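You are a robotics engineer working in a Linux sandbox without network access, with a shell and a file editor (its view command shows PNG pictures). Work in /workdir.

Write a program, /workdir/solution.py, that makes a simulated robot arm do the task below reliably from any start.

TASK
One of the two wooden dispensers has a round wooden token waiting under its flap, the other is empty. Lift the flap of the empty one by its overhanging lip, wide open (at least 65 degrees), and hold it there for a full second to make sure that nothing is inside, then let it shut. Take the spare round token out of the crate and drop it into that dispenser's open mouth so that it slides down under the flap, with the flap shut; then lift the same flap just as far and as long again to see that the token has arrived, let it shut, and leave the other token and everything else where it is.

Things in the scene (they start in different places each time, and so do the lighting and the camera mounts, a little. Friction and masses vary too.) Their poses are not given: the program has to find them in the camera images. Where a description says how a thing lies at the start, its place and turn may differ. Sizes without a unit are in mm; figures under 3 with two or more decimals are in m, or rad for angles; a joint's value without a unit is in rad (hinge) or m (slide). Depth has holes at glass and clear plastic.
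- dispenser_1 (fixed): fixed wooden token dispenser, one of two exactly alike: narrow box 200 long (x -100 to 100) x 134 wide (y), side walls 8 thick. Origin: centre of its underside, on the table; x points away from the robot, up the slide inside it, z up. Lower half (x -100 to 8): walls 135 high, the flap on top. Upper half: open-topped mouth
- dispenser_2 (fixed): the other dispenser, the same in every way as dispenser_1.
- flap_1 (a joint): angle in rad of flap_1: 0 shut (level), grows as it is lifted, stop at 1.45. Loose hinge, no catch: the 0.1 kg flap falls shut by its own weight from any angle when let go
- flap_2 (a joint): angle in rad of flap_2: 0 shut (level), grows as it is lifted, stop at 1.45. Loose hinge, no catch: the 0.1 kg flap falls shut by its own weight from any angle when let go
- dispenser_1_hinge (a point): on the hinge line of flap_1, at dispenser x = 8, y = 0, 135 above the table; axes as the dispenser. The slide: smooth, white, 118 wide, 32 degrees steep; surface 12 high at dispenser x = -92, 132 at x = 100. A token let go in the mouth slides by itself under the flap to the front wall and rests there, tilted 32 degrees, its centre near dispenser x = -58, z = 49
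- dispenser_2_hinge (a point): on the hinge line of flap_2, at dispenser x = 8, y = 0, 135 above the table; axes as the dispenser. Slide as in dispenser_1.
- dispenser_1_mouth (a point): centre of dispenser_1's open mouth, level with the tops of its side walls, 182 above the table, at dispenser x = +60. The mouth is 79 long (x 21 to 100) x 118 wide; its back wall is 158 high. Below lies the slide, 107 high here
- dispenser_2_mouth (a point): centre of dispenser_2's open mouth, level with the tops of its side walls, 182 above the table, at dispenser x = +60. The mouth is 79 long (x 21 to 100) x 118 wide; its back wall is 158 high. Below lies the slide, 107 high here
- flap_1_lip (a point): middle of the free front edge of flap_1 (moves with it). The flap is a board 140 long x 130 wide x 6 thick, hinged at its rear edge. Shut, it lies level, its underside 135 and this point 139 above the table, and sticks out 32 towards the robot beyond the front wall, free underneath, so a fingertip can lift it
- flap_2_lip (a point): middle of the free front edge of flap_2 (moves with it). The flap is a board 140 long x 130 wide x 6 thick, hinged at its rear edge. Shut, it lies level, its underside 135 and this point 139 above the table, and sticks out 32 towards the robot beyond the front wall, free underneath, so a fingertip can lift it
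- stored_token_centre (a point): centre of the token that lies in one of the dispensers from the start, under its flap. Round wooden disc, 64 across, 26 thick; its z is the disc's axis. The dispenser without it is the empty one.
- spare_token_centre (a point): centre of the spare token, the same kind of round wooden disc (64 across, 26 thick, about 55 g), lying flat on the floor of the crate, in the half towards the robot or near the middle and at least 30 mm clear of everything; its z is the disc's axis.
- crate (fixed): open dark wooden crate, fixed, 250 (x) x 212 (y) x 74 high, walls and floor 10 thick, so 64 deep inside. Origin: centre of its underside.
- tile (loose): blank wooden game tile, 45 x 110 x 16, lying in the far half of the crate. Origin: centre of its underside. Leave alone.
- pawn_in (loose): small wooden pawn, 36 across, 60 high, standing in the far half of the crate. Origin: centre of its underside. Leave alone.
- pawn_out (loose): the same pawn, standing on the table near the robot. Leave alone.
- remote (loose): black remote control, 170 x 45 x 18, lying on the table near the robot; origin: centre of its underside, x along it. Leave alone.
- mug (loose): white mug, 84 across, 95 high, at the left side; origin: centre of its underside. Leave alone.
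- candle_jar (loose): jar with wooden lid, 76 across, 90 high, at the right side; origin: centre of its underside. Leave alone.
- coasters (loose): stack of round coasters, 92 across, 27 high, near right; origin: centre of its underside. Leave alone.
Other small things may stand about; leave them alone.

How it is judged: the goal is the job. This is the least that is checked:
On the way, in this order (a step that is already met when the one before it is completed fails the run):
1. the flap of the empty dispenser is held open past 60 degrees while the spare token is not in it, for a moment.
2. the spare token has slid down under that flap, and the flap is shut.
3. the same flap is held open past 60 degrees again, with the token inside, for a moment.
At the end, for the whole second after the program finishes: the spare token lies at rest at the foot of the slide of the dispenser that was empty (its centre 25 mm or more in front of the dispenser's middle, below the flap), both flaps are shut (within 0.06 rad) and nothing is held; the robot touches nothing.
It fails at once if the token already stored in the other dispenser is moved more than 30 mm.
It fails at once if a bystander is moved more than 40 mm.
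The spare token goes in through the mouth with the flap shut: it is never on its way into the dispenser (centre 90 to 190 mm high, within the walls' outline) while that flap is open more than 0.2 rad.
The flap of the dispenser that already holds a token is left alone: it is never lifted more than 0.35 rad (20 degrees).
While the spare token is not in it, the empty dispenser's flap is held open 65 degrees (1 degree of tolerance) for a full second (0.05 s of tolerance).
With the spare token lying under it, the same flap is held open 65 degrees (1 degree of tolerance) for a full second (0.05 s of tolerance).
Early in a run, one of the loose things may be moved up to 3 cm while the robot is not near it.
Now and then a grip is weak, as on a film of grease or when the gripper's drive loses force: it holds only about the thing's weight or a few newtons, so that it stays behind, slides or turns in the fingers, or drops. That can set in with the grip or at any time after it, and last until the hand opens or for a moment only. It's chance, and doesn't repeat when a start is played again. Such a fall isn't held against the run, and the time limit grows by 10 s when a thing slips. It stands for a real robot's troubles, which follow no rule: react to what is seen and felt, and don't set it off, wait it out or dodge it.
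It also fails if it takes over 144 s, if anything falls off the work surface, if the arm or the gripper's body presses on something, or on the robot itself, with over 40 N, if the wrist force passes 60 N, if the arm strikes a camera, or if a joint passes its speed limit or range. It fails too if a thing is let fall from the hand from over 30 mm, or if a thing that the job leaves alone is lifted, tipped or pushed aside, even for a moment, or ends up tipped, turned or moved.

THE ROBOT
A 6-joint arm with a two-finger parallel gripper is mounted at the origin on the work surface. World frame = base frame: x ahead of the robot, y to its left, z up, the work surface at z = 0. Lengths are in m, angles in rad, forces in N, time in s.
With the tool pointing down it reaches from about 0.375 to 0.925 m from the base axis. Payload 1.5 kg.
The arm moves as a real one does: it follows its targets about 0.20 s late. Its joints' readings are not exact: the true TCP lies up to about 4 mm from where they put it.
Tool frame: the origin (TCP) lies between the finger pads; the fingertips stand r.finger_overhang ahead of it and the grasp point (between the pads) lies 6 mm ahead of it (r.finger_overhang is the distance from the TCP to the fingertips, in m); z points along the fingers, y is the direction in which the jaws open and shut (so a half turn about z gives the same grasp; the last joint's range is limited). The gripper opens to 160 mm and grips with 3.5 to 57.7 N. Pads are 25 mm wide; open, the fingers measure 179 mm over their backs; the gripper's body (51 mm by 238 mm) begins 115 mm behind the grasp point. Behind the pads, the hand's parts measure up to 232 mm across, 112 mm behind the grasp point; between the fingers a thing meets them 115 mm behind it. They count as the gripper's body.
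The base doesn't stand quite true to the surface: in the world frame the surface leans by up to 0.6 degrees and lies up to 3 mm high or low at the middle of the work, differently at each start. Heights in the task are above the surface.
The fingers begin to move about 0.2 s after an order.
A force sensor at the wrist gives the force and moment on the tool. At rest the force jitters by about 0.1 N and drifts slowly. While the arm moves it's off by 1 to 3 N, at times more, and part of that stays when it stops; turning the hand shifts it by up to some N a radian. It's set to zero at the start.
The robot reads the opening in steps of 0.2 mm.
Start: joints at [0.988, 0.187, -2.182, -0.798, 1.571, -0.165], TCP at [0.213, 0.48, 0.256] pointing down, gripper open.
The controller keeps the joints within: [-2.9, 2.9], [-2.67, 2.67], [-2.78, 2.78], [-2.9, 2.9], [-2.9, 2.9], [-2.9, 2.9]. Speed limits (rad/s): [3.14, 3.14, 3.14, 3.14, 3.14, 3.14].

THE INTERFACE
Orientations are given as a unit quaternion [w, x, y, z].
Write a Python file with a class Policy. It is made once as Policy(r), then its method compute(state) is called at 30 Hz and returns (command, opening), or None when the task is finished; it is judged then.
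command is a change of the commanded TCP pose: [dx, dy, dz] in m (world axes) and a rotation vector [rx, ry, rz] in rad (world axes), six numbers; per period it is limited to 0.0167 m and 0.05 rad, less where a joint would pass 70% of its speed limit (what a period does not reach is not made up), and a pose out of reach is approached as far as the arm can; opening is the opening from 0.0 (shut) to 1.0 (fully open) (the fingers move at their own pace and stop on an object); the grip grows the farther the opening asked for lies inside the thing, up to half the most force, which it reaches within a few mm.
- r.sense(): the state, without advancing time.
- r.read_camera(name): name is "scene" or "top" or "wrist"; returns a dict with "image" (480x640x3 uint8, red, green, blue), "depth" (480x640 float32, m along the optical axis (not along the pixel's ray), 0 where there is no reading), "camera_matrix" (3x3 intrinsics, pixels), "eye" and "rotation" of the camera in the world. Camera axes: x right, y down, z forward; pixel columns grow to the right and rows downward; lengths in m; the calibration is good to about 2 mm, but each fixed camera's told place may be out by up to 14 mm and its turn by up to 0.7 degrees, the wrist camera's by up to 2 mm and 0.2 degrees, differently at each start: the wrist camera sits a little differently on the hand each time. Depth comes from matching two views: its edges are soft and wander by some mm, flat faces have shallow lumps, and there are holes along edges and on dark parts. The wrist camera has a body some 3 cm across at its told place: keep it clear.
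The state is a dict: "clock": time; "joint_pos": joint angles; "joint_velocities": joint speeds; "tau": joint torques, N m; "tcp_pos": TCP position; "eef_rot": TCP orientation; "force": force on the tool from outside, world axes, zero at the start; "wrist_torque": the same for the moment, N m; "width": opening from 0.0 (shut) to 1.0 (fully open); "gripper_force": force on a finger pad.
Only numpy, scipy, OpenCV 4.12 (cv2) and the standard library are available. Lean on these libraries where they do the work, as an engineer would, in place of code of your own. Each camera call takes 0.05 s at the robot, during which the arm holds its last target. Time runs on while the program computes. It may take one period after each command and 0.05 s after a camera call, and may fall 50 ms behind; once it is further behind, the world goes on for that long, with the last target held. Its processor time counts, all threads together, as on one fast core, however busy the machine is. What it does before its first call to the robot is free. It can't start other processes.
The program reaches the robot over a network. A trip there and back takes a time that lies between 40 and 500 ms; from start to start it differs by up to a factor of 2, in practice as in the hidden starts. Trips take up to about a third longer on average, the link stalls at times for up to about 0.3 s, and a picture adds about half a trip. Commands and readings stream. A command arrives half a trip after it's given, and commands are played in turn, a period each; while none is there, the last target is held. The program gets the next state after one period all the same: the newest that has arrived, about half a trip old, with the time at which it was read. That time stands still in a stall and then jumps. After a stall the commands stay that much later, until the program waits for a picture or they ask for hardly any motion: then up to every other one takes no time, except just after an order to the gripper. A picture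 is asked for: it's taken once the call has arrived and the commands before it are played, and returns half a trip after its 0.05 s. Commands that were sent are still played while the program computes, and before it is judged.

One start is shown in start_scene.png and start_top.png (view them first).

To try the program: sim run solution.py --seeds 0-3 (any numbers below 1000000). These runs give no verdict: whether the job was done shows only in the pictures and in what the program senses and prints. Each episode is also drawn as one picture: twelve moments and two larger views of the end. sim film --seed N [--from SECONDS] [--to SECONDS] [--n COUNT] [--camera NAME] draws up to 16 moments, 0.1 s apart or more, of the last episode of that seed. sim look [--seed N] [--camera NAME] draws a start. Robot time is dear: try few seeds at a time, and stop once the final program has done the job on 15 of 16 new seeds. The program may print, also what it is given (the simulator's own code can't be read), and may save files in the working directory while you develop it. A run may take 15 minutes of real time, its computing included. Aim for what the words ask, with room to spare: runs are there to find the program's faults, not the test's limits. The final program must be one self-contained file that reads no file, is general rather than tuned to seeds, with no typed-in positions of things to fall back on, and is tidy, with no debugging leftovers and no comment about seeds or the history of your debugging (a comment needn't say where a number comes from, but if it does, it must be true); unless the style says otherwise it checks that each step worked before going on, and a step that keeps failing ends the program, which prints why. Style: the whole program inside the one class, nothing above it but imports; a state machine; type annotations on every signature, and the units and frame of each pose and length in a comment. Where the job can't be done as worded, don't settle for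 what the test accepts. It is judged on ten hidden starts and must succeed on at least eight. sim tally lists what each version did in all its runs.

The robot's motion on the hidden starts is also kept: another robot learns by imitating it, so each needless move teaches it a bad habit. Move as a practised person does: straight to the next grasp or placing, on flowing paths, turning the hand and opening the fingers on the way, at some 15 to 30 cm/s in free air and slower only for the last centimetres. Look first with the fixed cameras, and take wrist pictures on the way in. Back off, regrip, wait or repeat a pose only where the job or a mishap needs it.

View /workdir/start_scene.png

View /workdir/start_top.png

```bash
cd /workdir; ls -la; sim --help; for c in run film look tally; do sim $c --help; done; nproc; python3 -V
```

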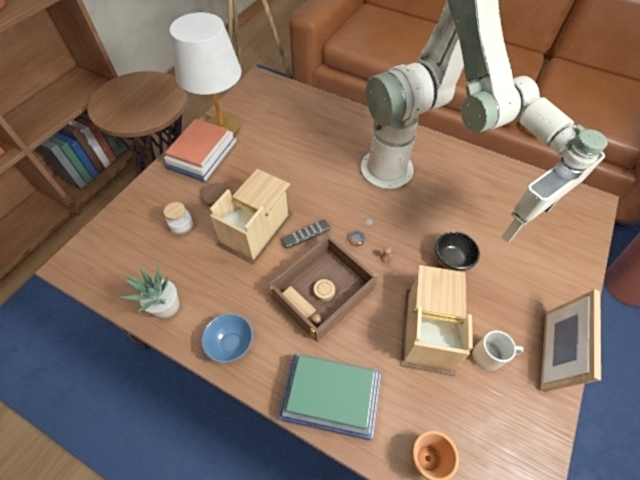

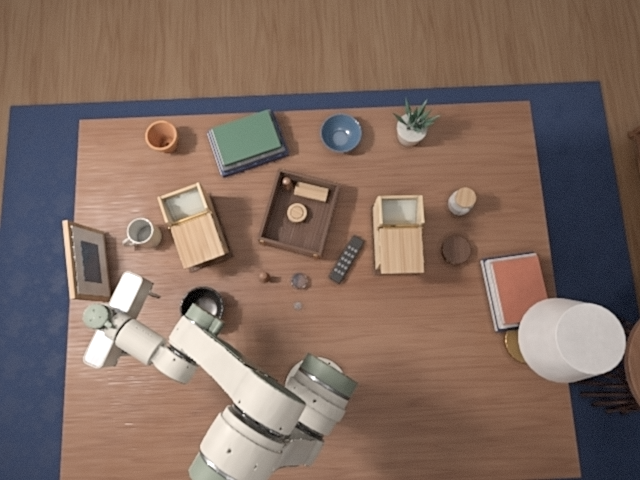

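```text
total 844
drwxr-xr-x  3 agent agent   4096 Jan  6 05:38 .
drwxr-xr-x 23 root  root    4096 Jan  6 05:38 ..
drwxr-xr-x  2 agent agent   4096 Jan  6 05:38 pics
-rw-r--r--  1 agent agent 428729 Jan  1  1970 start_scene.png
-rw-r--r--  1 agent agent 418762 Jan  1  1970 start_top.png
usage: sim [-h] {run,look,film,tally} ...

positional arguments:
  {run,look,film,tally}

options:
  -h, --help            show this help message and exit
usage: sim run [-h] [--seeds SEEDS] [--film] program

positional arguments:
  program

options:
  -h, --help     show this help message and exit
  --seeds SEEDS
  --film
usage: sim film [-h] [--seed SEED] [--from START] [--to STOP] [--n N]
                [--camera CAMERA]

options:
  -h, --help       show this help message and exit
  --seed SEED
  --from START
  --to STOP
  --n N
  --camera CAMERA
usage: sim look [-h] [--seed SEED] [--camera CAMERA]

options:
  -h, --help       show this help message and exit
  --seed SEED
  --camera CAMERA
usage: sim tally [-h] [program]

positional arguments:
  program

options:
  -h, --help  show this help message and exit
4
Python 3.13.15
```

```bash
cd /workdir; mkdir -p data; cat > probe.py <<'E'
import numpy as np, pickle, time, os
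class Policy:
    def __init__(s, r):
        s.r=r
        print([a for a in dir(r) if not a.startswith('__')], r.finger_overhang)
        st=r.sense(); print(st)
        d={n:r.read_camera(n) for n in ('scene','top','wrist')}
        d['state']=st
        print(r.sense()['clock'])
        for n in ('scene','top','wrist'): print(n,d[n]['camera_matrix'],d[n]['eye'],d[n]['rotation'])
        i=len(os.listdir('/workdir/data'))
        pickle.dump(d,open(f'/workdir/data/start_{i}.pkl','wb'))
    def compute(s,st):
        return None
E
sim run probe.py --seeds 0-0; ls data pics
```

```text
seed 0: ran (3.87 s)
  peaks (forces smoothed over 0.04 s; joint_speed as a share of its limit): {'wrist_N': 0.41, 'joint_speed': 0.0}
  printed:
    ['PlanningError', 'finger_overhang', 'read_camera', 'sense'] 0.017
    {'clock': 0.0, 'joint_pos': array([ 0.98778422,  0.19245513, -2.18943989, -0.79184157,  1.57089582,
           -0.16525206]), 'joint_velocities': array([ 0.000136  , -0.00145946,  0.00103813, -0.00295965, -0.00229758,
           -0.00022808]), 'tau': array([-1.53296776e-01, -3.21597520e+01,  1.94318777e+01, -5.07789996e+00,
           -2.30250048e-02,  4.23332280e-03]), 'tcp_pos': array([0.20971422, 0.47485445, 0.24804792]), 'eef_rot': array([ 0.00380356,  0.83832712,  0.5450825 , -0.00884544]), 'force': array([0., 0., 0.]), 'wrist_torque': array([-5.27534160e-05, -7.42257416e-04,  4.48999230e-04]), 'gripper_force': 0.0, 'width': 1.0000125031257814}
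    2.3167
    scene [[402.07112507   0.         322.89431289]
     [  0.         402.07112507 238.97872604]
     [  0.           0.           1.        ]] [1.02035678 0.27480118 1.16085983] [-0.14607461  0.49580212  0.82592644 -0.2251399 ]
    top [[532.48205218   0.         315.97865476]
     [  0.         532.48205218 235.96933306]
     [  0.           0.           1.        ]] [ 0.11341675 -0.02354857  1.76027408] [ 0.08052389 -0.69369938  0.71164642 -0.07652746]
    wrist [[499.11735231   0.         320.3730918 ]
     [  0.         499.11735231 238.73956629]
     [  0.           0.           1.        ]] [0.2389691  0.54835012 0.42776637] [ 0.12684258  0.97002375 -0.20534152 -0.0282796 ]
1 run
data:
start_0.pkl

pics:
```

```bash
cd /workdir; sed -i '/print(/d' probe.py; sed -i 's/^        d={n/        st=r.sense()\n        d={n/' probe.py; cat probe.py; sim run probe.py --seeds 1-7; ls data pics; sim look --seed 1; sim look --seed 1 --camera wrist; ls pics; python3 -c "import matplotlib; print(matplotlib.__version__)"; pip list 2>/dev/null
```

```text
import numpy as np, pickle, time, os
class Policy:
    def __init__(s, r):
        s.r=r
        st=r.sense()
        d={n:r.read_camera(n) for n in ('scene','top','wrist')}
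        d['state']=st
        i=len(os.listdir('/workdir/data'))
        pickle.dump(d,open(f'/workdir/data/start_{i}.pkl','wb'))
    def compute(s,st):
        return None
seed 1: ran (3.23 s)
  peaks (forces smoothed over 0.04 s; joint_speed as a share of its limit): {'wrist_N': 0.03, 'joint_speed': 0.0}
seed 2: ran (3.01 s)
  peaks (forces smoothed over 0.04 s; joint_speed as a share of its limit): {'wrist_N': 0.12, 'joint_speed': 0.0}
seed 3: ran (3.76 s)
  peaks (forces smoothed over 0.04 s; joint_speed as a share of its limit): {'wrist_N': 0.04, 'joint_speed': 0.0}
seed 4: ran (3.15 s)
  peaks (forces smoothed over 0.04 s; joint_speed as a share of its limit): {'wrist_N': 0.04, 'joint_speed': 0.0}
seed 5: ran (3.05 s)
  peaks (forces smoothed over 0.04 s; joint_speed as a share of its limit): {'wrist_N': 0.03, 'joint_speed': 0.0}
seed 6: ran (3.62 s)
  peaks (forces smoothed over 0.04 s; joint_speed as a share of its limit): {'wrist_N': 0.12, 'joint_speed': 0.0}
seed 7: ran (3.66 s)
  peaks (forces smoothed over 0.04 s; joint_speed as a share of its limit): {'wrist_N': 0.04, 'joint_speed': 0.0}
7 run
data:
start_0.pkl
start_1.pkl
start_2.pkl
start_3.pkl
start_4.pkl
start_5.pkl
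start_6.pkl
start_7.pkl

pics:
picture: /workdir/pics/look_1.png
picture: /workdir/pics/look_2.png
look_1.png
look_2.png
Traceback (most recent call last):
  File "<string>", line 1, in <module>
    import matplotlib; print(matplotlib.__version__)
    ^^^^^^^^^^^^^^^^^
ModuleNotFoundError: No module named 'matplotlib'
```

```bash
cd /workdir; cat > v1.py <<'E'
import pickle, numpy as np, cv2
D=[pickle.load(open(f'data/start_{i}.pkl','rb')) for i in range(8)]
for n in ('scene','top'):
    ims=[d[n]['image'][:,:,::-1] for d in D]
    cv2.imwrite(f'pics/all_{n}.png',np.vstack([np.hstack(ims[0:3]),np.hstack(ims[3:6]),np.hstack(ims[6:8]+[D[0]['wrist']['image'][:,:,::-1]])]))
for d in D: print(d['scene']['eye'],d['top']['eye'],d['wrist']['eye'],d['state']['tcp_pos'],d['state']['joint_pos'], d['state']['clock'])
E
python3 v1.py
```

View /workdir/pics/all_scene.png

View /workdir/pics/all_top.png

```text
[1.02035678 0.27480118 1.16085983] [ 0.11341675 -0.02354857  1.76027408] [0.2389691  0.54835012 0.42776637] [0.20971422 0.47485445 0.24804792] [ 0.98778422  0.19245513 -2.18943989 -0.79184157  1.57089582 -0.16525206] 0.0
[1.03489364 0.28597998 1.13698089] [1.01011442e-01 5.78855426e-04 1.78540111e+00] [0.23869464 0.5479172  0.43108387] [0.20992633 0.47520298 0.25073658] [ 0.98782519  0.18707857 -2.18961566 -0.79189856  1.57087187 -0.16516717] 0.0
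[1.04215299 0.30490091 1.14199649] [ 0.09883385 -0.01129253  1.77743693] [0.24010165 0.55011826 0.43520655] [0.21210249 0.47856392 0.25425334] [ 0.98785723  0.18702904 -2.18156943 -0.79181215  1.57093755 -0.16520228] 0.0
[1.0355772  0.26278731 1.10576022] [1.00403708e-01 8.13564372e-04 1.77532955e+00] [0.24008703 0.55012447 0.43520659] [0.2120931  0.47857499 0.25425782] [ 0.98787565  0.18702814 -2.18157841 -0.79185093  1.57095468 -0.16518776] 0.0
[1.02742085 0.27694942 1.14042337] [ 0.09855286 -0.00846278  1.77980197] [0.24048154 0.55052542 0.43191079] [0.21192916 0.47813918 0.25138603] [ 0.98772445  0.1926199  -2.18158199 -0.79192663  1.5708577  -0.16520014] 0.0
[1.0305105  0.26431464 1.14063204] [ 0.10014316 -0.00606735  1.7614922 ] [0.24012418 0.55010855 0.43521414] [0.21213162 0.47857319 0.25428123] [ 0.98782447  0.18700318 -2.18157529 -0.79189564  1.57092865 -0.16523311] 0.0
[1.00702725 0.26161966 1.11875896] [ 0.07226103 -0.02808879  1.75783517] [0.24015212 0.55009863 0.43521456] [0.21217619 0.47854987 0.25426768] [ 0.98774941  0.18703028 -2.18158128 -0.7919106   1.57088489 -0.16522472] 0.0
[1.03187783 0.2802002  1.14705709] [ 0.13607982 -0.01801055  1.77519041] [0.23863853 0.54791935 0.43104427] [0.20988782 0.47518047 0.2507167 ] [ 0.98784078  0.18704765 -2.1896965  -0.79189544  1.57091749 -0.16517183] 0.0
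```

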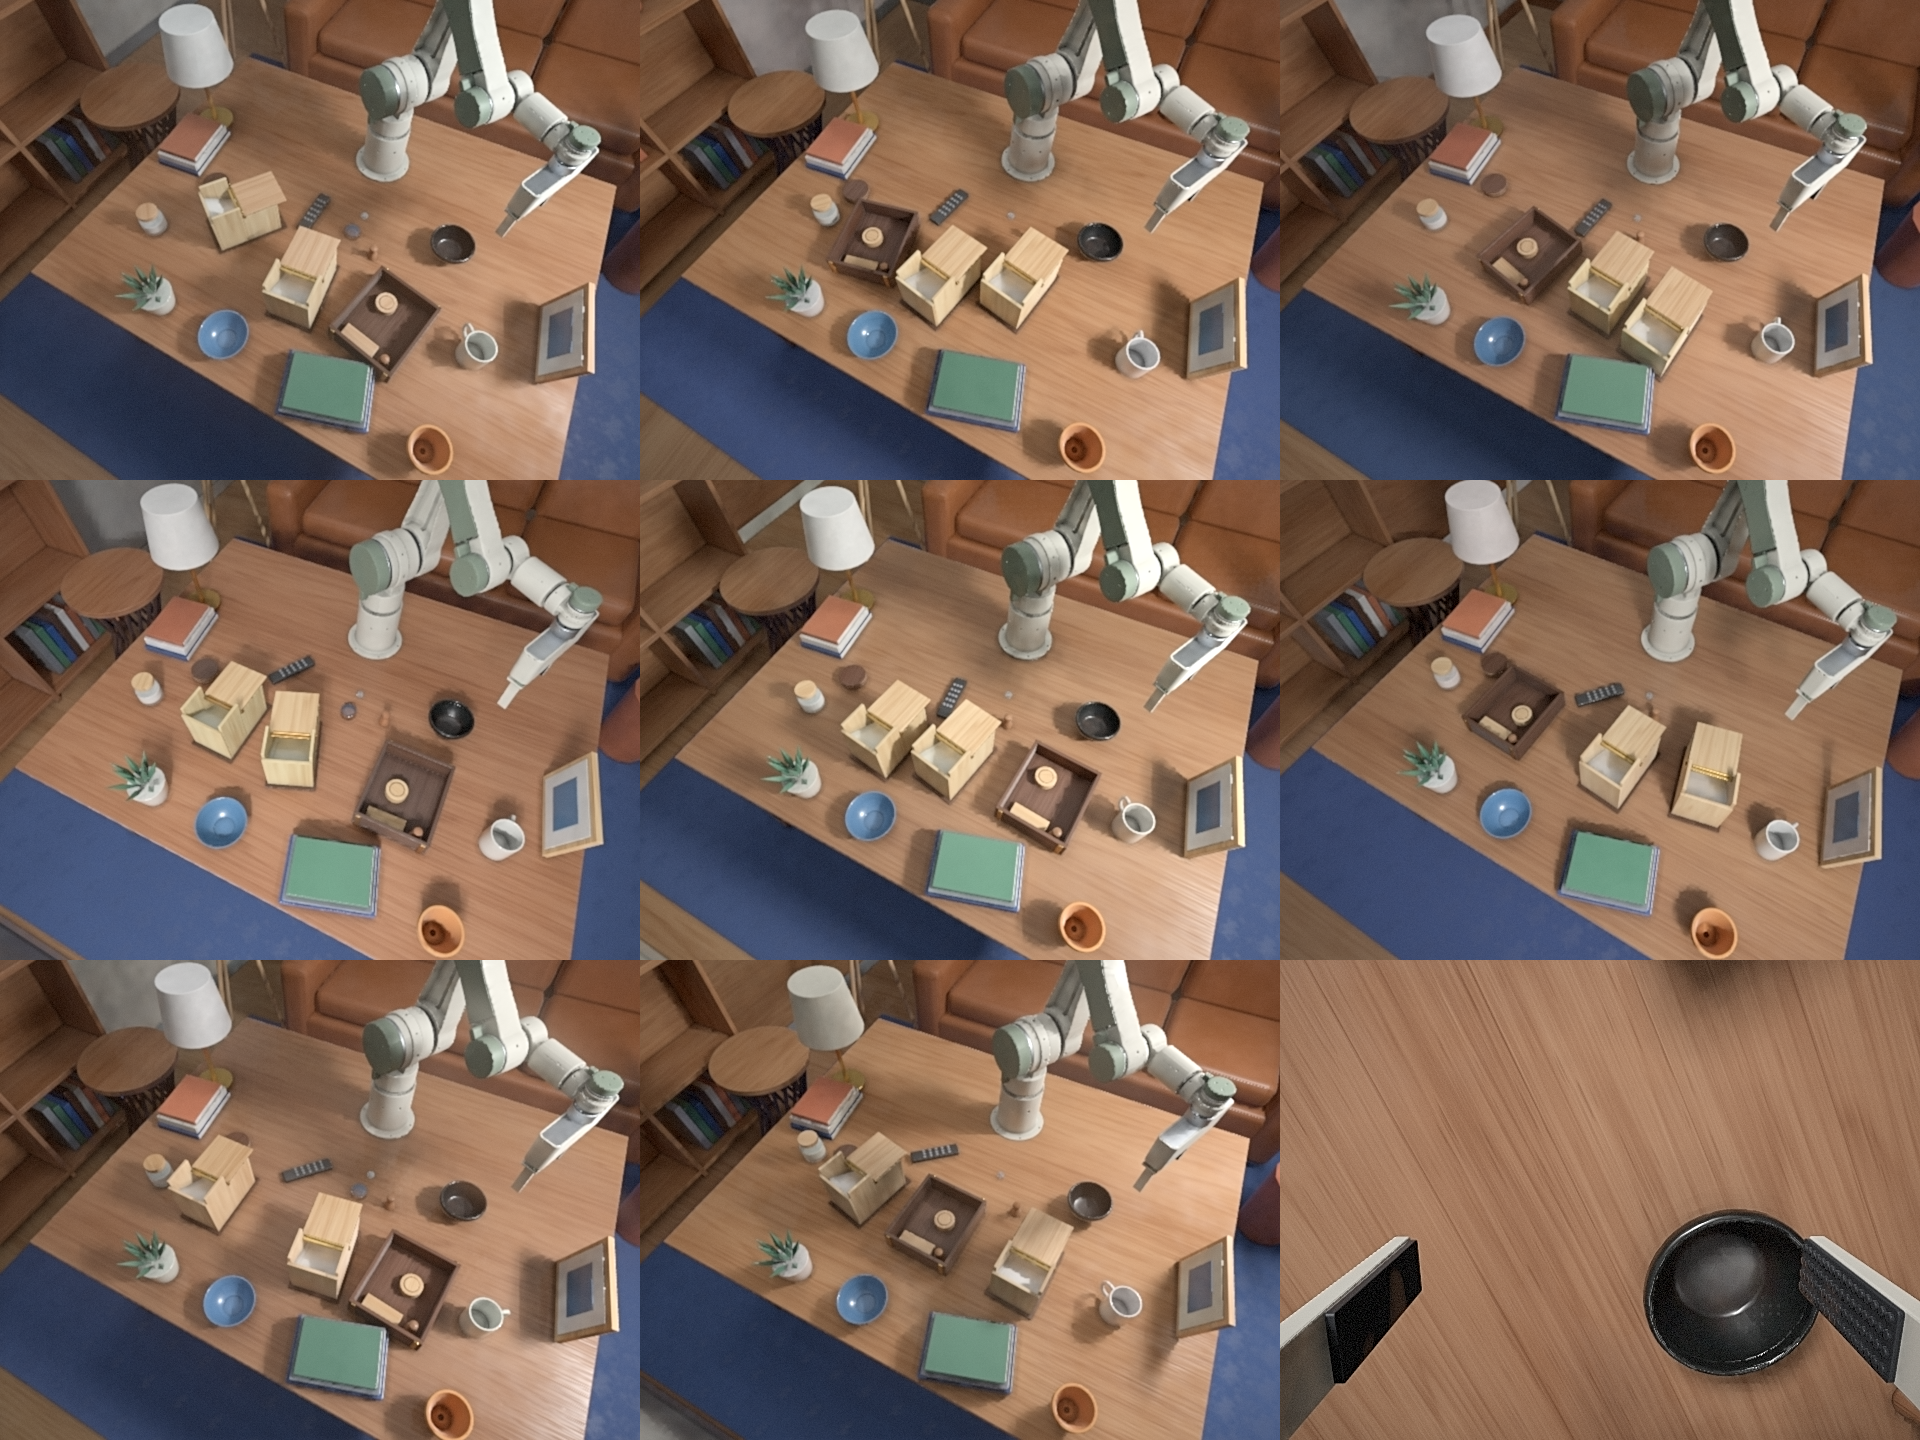

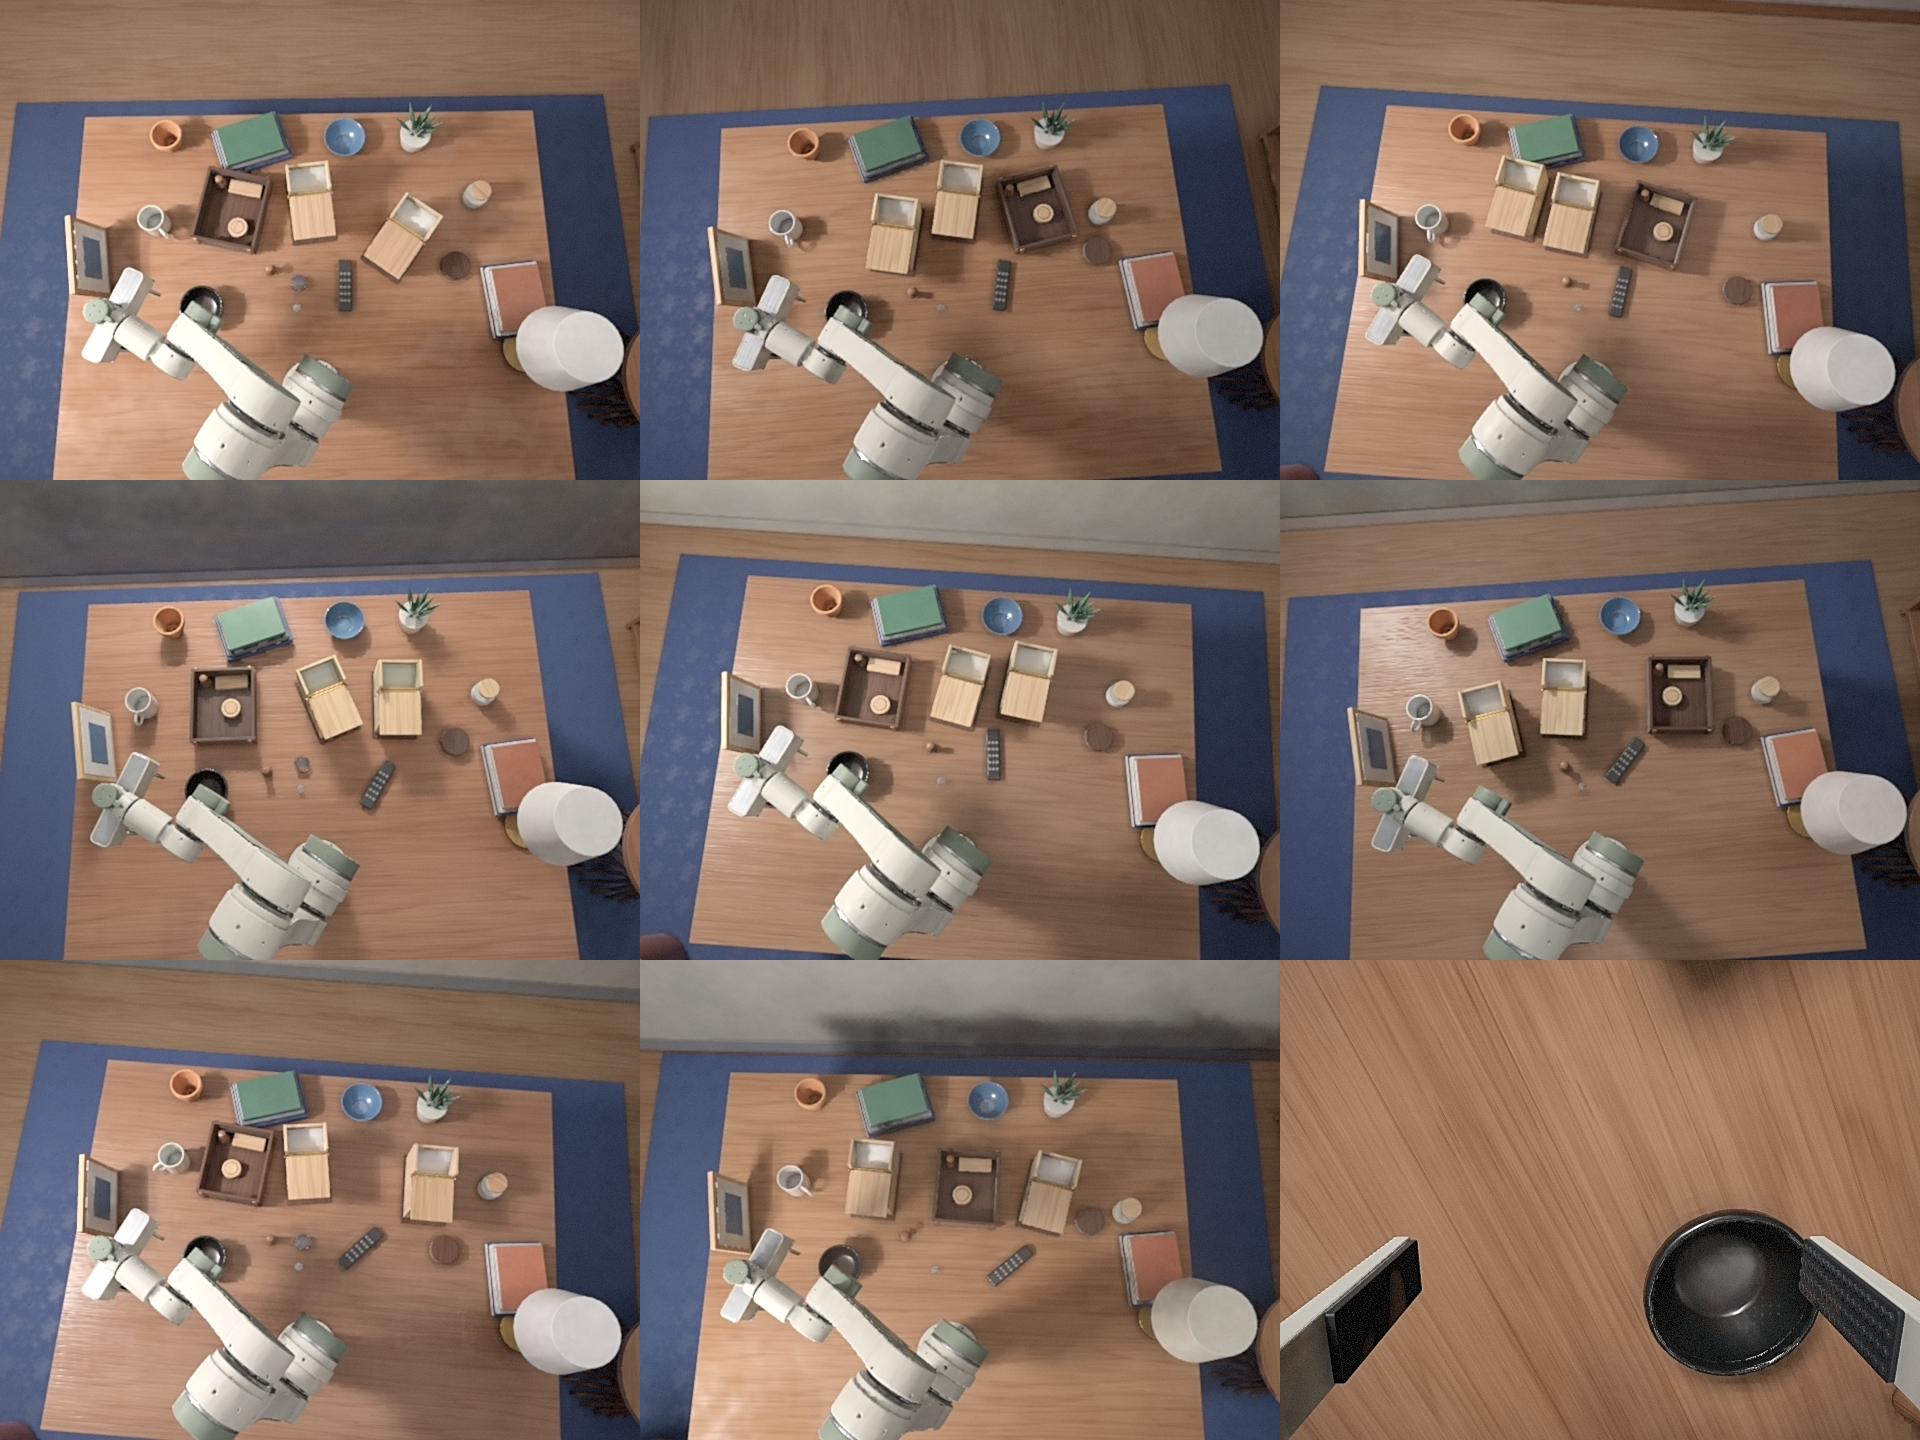

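```bash
cd /workdir; cat > v2.py <<'E'
import pickle, numpy as np, cv2
from scipy.spatial.transform import Rotation as R
D=[pickle.load(open(f'data/start_{i}.pkl','rb')) for i in range(8)]
def cloud(c):
    K=c['camera_matrix'];z=c['depth'];v,u=np.mgrid[:480,:640]
    P=np.stack([(u-K[0,2])/K[0,0]*z,(v-K[1,2])/K[1,1]*z,z],-1)
    return P@R.from_quat(c['rotation'],scalar_first=True).as_matrix().T+c['eye']
rows=[]
for n,i,(x,y) in (('scene',0,(180,150)),('top',0,(190,130)),('scene',3,(170,160))):
    c=D[i][n];P=cloud(c)
    h=cv2.applyColorMap(np.clip((P[...,2]+.02)/.22*255,0,255).astype(np.uint8),cv2.COLORMAP_TURBO);h[c['depth']==0]=0
    rows.append(np.hstack([cv2.resize(a[y:y+180,x:x+280],None,fx=3.4,fy=3.4,interpolation=cv2.INTER_CUBIC) for a in (c['image'][...,::-1],h)]))
cv2.imwrite('pics/z.png',np.vstack(rows))
d=D[0];s=d['state'];Rt=R.from_quat(s['eef_rot'],scalar_first=True);Rc=R.from_quat(d['wrist']['rotation'],scalar_first=True)
print(Rt.as_matrix(),Rt.inv().apply(d['wrist']['eye']-s['tcp_pos']),(Rt.inv()*Rc).as_matrix())
E
python3 v2.py
```

View /workdir/pics/z.png

```text
[[ 0.40561364  0.91398218 -0.01068424]
 [ 0.9138476  -0.40574119 -0.01602024]
 [-0.01897725 -0.00326574 -0.99981458]] [ 0.07561946 -0.0036687  -0.18117511] [[ 2.04332019e-04 -9.70942375e-01 -2.39313314e-01]
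 [ 9.99999855e-01  7.92070579e-05  5.32467244e-04]
 [-4.98039707e-04 -2.39313388e-01  9.70942251e-01]]
```

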